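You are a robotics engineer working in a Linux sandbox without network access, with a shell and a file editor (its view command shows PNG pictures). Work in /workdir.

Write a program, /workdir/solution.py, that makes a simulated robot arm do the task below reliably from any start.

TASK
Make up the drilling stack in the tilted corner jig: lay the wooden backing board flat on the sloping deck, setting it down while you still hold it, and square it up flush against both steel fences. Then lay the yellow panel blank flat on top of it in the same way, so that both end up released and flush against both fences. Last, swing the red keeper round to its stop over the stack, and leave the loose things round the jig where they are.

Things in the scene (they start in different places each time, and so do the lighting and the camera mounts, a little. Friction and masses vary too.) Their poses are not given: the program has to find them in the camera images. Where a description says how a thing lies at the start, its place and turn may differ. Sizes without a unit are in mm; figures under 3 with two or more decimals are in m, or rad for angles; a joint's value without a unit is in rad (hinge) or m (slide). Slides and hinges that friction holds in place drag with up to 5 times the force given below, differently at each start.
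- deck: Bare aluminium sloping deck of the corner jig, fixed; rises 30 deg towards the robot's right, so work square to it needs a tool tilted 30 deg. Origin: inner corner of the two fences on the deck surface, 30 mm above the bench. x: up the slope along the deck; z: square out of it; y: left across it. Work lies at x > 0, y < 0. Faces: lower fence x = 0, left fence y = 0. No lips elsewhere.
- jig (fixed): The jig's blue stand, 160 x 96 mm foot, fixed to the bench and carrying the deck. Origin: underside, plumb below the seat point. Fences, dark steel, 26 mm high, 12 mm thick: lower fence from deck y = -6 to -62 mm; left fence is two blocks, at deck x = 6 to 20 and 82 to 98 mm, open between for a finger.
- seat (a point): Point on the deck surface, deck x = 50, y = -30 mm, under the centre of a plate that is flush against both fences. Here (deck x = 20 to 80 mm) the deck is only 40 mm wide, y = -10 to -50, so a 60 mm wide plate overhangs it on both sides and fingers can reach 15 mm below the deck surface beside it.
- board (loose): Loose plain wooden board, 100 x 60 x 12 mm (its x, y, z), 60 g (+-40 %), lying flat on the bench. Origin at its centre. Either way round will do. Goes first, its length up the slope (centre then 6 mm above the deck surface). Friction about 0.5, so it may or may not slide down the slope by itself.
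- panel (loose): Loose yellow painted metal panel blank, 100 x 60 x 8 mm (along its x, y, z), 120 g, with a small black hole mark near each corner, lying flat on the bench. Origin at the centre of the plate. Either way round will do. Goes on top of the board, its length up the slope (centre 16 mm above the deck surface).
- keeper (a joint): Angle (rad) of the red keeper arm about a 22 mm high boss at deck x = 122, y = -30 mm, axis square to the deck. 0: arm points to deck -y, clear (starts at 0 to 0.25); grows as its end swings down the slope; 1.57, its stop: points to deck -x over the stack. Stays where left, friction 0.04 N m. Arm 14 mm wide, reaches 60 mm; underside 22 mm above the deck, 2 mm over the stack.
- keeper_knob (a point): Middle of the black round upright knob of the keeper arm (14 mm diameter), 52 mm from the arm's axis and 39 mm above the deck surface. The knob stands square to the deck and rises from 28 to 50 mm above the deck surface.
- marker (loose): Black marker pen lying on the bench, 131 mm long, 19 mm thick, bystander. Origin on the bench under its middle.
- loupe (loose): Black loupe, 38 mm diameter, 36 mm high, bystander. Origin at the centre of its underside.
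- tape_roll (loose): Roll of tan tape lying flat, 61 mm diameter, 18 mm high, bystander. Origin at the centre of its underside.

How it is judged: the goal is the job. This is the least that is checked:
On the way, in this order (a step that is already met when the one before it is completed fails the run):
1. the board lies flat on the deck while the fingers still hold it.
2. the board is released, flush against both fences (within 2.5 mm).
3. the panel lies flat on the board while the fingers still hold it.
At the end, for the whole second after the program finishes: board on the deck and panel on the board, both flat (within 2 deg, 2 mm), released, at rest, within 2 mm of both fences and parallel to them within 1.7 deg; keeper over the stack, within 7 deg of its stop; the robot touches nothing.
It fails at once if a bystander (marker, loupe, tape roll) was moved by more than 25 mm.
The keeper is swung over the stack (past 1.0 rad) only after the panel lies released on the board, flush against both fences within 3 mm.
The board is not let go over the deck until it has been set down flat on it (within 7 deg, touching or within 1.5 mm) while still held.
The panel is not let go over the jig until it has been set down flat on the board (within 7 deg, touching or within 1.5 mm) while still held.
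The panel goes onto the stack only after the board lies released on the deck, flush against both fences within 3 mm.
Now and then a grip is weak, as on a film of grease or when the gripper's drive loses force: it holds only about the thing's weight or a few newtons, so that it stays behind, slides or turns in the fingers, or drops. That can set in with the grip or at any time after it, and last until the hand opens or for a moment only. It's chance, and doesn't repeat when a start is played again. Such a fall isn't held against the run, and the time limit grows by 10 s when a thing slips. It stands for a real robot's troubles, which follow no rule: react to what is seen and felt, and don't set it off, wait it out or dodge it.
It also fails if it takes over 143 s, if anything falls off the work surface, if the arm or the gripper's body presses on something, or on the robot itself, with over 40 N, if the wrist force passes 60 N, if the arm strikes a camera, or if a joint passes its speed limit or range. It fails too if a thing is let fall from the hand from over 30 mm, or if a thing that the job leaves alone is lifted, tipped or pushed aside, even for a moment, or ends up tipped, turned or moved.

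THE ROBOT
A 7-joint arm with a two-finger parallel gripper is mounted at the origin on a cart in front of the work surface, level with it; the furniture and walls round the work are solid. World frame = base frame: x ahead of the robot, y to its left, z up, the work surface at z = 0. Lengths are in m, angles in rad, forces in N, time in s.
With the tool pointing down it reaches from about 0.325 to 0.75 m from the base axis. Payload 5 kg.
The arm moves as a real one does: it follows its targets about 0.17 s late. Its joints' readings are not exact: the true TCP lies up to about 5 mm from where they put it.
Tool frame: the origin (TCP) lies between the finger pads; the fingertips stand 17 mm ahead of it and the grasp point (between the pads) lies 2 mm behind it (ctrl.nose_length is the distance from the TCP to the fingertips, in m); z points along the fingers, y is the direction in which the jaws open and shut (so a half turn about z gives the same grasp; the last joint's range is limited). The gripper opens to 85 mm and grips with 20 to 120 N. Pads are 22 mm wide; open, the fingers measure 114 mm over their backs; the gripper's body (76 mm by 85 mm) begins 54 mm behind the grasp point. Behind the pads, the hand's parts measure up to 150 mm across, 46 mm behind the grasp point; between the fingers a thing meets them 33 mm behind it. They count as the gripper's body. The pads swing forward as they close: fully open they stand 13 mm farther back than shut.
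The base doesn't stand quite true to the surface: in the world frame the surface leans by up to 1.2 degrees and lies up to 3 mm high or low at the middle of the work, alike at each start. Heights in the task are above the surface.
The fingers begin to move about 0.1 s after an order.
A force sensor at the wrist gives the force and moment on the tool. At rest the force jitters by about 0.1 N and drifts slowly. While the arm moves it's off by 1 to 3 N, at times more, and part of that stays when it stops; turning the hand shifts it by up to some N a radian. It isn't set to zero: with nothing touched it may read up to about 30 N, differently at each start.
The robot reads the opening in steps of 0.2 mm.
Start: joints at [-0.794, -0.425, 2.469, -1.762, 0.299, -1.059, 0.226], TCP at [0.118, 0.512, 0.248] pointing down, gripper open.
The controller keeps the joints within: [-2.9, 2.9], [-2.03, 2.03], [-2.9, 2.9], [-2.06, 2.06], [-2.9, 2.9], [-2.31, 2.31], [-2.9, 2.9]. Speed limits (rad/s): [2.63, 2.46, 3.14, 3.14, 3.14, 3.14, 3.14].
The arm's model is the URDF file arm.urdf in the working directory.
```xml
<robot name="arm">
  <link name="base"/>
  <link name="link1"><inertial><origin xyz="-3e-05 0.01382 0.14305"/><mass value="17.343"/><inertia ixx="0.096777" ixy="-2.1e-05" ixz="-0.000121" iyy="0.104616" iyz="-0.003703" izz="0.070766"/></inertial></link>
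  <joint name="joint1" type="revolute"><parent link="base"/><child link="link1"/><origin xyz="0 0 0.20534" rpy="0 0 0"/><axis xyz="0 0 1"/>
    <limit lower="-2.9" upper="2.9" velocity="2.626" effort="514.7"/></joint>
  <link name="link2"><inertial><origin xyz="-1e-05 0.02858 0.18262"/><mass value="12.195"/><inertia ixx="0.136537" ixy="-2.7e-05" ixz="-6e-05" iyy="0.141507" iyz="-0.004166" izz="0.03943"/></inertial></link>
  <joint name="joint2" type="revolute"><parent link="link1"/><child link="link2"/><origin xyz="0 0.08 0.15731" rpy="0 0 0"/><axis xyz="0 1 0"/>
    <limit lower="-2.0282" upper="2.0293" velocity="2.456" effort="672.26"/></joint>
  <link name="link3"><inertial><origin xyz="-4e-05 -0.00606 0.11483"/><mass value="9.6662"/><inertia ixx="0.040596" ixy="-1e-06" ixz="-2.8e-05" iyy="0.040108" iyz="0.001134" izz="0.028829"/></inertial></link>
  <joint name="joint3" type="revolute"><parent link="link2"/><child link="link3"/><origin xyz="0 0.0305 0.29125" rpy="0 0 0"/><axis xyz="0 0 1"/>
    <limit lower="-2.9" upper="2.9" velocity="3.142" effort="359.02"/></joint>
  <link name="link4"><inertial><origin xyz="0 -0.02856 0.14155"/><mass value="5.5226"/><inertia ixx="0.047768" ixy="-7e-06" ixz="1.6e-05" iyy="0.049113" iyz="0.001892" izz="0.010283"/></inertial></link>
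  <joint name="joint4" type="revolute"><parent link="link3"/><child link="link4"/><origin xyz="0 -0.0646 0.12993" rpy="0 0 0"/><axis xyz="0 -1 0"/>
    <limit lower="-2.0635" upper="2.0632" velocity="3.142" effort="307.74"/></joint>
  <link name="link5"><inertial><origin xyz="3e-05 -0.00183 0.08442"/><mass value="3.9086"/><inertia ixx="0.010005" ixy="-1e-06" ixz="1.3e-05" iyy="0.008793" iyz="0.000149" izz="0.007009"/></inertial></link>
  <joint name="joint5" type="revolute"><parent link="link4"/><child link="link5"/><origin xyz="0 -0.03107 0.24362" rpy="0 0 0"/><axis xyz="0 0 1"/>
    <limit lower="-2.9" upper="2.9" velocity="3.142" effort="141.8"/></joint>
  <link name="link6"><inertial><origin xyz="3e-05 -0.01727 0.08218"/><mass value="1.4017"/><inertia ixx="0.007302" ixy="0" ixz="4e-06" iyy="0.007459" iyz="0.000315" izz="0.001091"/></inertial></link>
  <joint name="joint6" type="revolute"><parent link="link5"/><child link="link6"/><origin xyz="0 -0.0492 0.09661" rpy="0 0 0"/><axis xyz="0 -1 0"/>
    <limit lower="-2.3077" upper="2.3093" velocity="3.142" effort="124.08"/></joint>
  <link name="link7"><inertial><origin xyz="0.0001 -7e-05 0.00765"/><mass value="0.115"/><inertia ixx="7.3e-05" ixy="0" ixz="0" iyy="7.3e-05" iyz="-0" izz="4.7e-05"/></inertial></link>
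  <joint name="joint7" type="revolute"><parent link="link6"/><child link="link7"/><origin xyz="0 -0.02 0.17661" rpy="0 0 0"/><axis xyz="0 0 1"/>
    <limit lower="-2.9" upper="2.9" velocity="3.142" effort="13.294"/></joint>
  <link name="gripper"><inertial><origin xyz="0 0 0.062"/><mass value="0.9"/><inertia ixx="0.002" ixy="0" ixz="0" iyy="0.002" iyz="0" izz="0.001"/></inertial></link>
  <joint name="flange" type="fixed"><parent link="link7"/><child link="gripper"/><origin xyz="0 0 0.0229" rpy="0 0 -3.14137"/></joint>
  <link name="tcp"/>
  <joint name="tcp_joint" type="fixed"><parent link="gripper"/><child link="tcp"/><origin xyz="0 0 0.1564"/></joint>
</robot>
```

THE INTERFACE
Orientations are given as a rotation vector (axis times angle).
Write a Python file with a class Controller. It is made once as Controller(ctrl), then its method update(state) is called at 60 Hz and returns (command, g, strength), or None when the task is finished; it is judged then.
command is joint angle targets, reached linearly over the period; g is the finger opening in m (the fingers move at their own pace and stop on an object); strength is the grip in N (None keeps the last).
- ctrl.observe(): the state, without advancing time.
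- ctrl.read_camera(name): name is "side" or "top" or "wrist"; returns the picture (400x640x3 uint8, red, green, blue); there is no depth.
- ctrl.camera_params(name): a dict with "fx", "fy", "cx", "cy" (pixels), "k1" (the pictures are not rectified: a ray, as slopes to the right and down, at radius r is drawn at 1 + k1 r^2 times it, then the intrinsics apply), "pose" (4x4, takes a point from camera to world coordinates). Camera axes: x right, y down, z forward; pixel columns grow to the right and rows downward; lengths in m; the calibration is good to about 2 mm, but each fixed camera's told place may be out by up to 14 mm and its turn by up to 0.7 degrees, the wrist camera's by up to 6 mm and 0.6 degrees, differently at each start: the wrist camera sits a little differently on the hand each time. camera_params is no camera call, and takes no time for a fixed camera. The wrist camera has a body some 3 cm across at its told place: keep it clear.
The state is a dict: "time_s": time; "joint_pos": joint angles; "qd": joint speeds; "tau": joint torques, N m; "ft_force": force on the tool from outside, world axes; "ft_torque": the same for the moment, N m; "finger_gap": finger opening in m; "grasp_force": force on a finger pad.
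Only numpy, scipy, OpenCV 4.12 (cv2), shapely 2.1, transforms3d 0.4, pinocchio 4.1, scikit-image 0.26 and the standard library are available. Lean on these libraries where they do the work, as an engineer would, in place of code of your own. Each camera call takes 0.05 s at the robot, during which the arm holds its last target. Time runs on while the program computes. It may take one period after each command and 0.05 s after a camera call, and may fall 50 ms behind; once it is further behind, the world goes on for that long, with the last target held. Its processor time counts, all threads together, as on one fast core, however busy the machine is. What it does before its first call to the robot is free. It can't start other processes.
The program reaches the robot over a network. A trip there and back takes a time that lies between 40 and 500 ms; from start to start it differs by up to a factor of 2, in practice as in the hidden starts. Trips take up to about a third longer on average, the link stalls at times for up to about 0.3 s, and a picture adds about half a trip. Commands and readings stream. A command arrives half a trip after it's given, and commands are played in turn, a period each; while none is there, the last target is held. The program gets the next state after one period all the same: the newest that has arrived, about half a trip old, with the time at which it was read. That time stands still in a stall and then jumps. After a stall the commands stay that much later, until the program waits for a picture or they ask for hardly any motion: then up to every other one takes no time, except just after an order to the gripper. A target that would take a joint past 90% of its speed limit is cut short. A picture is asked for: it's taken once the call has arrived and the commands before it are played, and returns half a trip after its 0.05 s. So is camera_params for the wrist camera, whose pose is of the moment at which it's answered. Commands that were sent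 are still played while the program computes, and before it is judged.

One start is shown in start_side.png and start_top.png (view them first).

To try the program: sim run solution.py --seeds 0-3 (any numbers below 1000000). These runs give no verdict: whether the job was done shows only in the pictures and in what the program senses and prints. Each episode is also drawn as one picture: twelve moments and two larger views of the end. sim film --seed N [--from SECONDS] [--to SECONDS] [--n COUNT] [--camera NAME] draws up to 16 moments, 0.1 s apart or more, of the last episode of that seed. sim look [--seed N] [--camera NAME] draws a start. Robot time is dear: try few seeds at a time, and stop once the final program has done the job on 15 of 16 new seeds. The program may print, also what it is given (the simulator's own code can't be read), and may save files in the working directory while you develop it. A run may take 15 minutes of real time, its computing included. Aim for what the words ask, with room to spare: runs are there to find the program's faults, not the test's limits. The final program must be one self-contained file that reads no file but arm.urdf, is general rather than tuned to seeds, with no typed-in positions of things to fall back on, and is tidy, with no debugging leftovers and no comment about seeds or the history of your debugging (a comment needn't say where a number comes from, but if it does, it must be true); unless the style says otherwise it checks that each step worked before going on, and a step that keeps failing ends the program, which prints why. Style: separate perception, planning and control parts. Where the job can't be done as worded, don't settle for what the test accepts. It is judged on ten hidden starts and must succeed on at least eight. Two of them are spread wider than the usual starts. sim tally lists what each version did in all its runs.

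View /workdir/start_side.png

View /workdir/start_top.png

```bash
cd /workdir; ls -la; sim --help; cat arm.urdf | head -5; nproc; python -V
```

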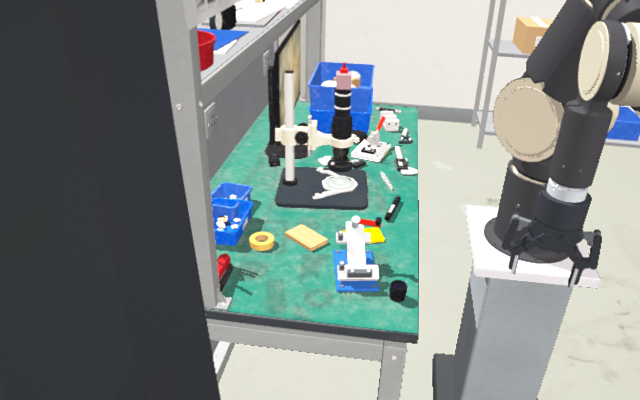

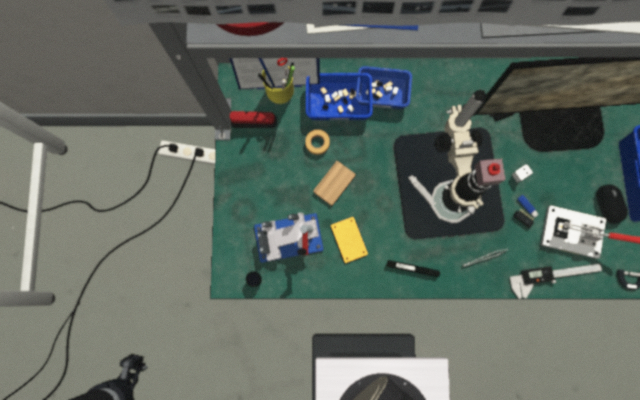

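```text
total 712
drwxr-xr-x  3 agent agent   4096 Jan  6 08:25 .
drwxr-xr-x 23 root  root    4096 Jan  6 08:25 ..
-rw-r--r--  1 agent agent   3500 Jan  1  1970 arm.urdf
drwxr-xr-x  2 agent agent   4096 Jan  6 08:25 pics
-rw-r--r--  1 agent agent 322257 Jan  1  1970 start_side.png
-rw-r--r--  1 agent agent 388409 Jan  1  1970 start_top.png
usage: sim [-h] {run,look,film,tally} ...

positional arguments:
  {run,look,film,tally}

options:
  -h, --help            show this help message and exit
<robot name="arm">
  <link name="base"/>
  <link name="link1"><inertial><origin xyz="-3e-05 0.01382 0.14305"/><mass value="17.343"/><inertia ixx="0.096777" ixy="-2.1e-05" ixz="-0.000121" iyy="0.104616" iyz="-0.003703" izz="0.070766"/></inertial></link>
  <joint name="joint1" type="revolute"><parent link="base"/><child link="link1"/><origin xyz="0 0 0.20534" rpy="0 0 0"/><axis xyz="0 0 1"/>
    <limit lower="-2.9" upper="2.9" velocity="2.626" effort="514.7"/></joint>
4
Python 3.13.15
```

```bash
cd /workdir; for c in run look film tally; do sim $c --help; done; ls pics; for s in 0 1 2 3 4 5; do sim look --seed $s --camera top; done; python -c "import matplotlib; print(matplotlib.__version__)"; pip list 2>/dev/null
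```

```text
usage: sim run [-h] [--seeds SEEDS] [--film] program

positional arguments:
  program

options:
  -h, --help     show this help message and exit
  --seeds SEEDS
  --film
usage: sim look [-h] [--seed SEED] [--camera CAMERA]

options:
  -h, --help       show this help message and exit
  --seed SEED
  --camera CAMERA
usage: sim film [-h] [--seed SEED] [--from START] [--to STOP] [--n N]
                [--camera CAMERA]

options:
  -h, --help       show this help message and exit
  --seed SEED
  --from START
  --to STOP
  --n N
  --camera CAMERA
usage: sim tally [-h] [program]

positional arguments:
  program

options:
  -h, --help  show this help message and exit
picture: /workdir/pics/look_1.png
picture: /workdir/pics/look_2.png
picture: /workdir/pics/look_3.png
picture: /workdir/pics/look_4.png
picture: /workdir/pics/look_5.png
picture: /workdir/pics/look_6.png
Traceback (most recent call last):
  File "<string>", line 1, in <module>
    import matplotlib; print(matplotlib.__version__)
    ^^^^^^^^^^^^^^^^^
ModuleNotFoundError: No module named 'matplotlib'
```

```bash
cd /workdir; for s in 6 7 8 9 10 11; do sim look --seed $s --camera top; done; sim look --seed 0 --camera wrist; python -c "
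import cv2,numpy as np
ims=[cv2.imread(f'pics/look_{i}.png') for i in range(1,13)]
print(ims[0].shape)
ims=[cv2.resize(i[50:330,170:520],None,fx=1.5,fy=1.5,interpolation=cv2.INTER_CUBIC) for i in ims]
cv2.imwrite('m.png',np.vstack([np.hstack(ims[i:i+3]) for i in range(0,12,3)]))
"
```

View /workdir/m.png

View /workdir/pics/look_13.png

```text
picture: /workdir/pics/look_7.png
picture: /workdir/pics/look_8.png
picture: /workdir/pics/look_9.png
picture: /workdir/pics/look_10.png
picture: /workdir/pics/look_11.png
picture: /workdir/pics/look_12.png
picture: /workdir/pics/look_13.png
(400, 640, 3)
```

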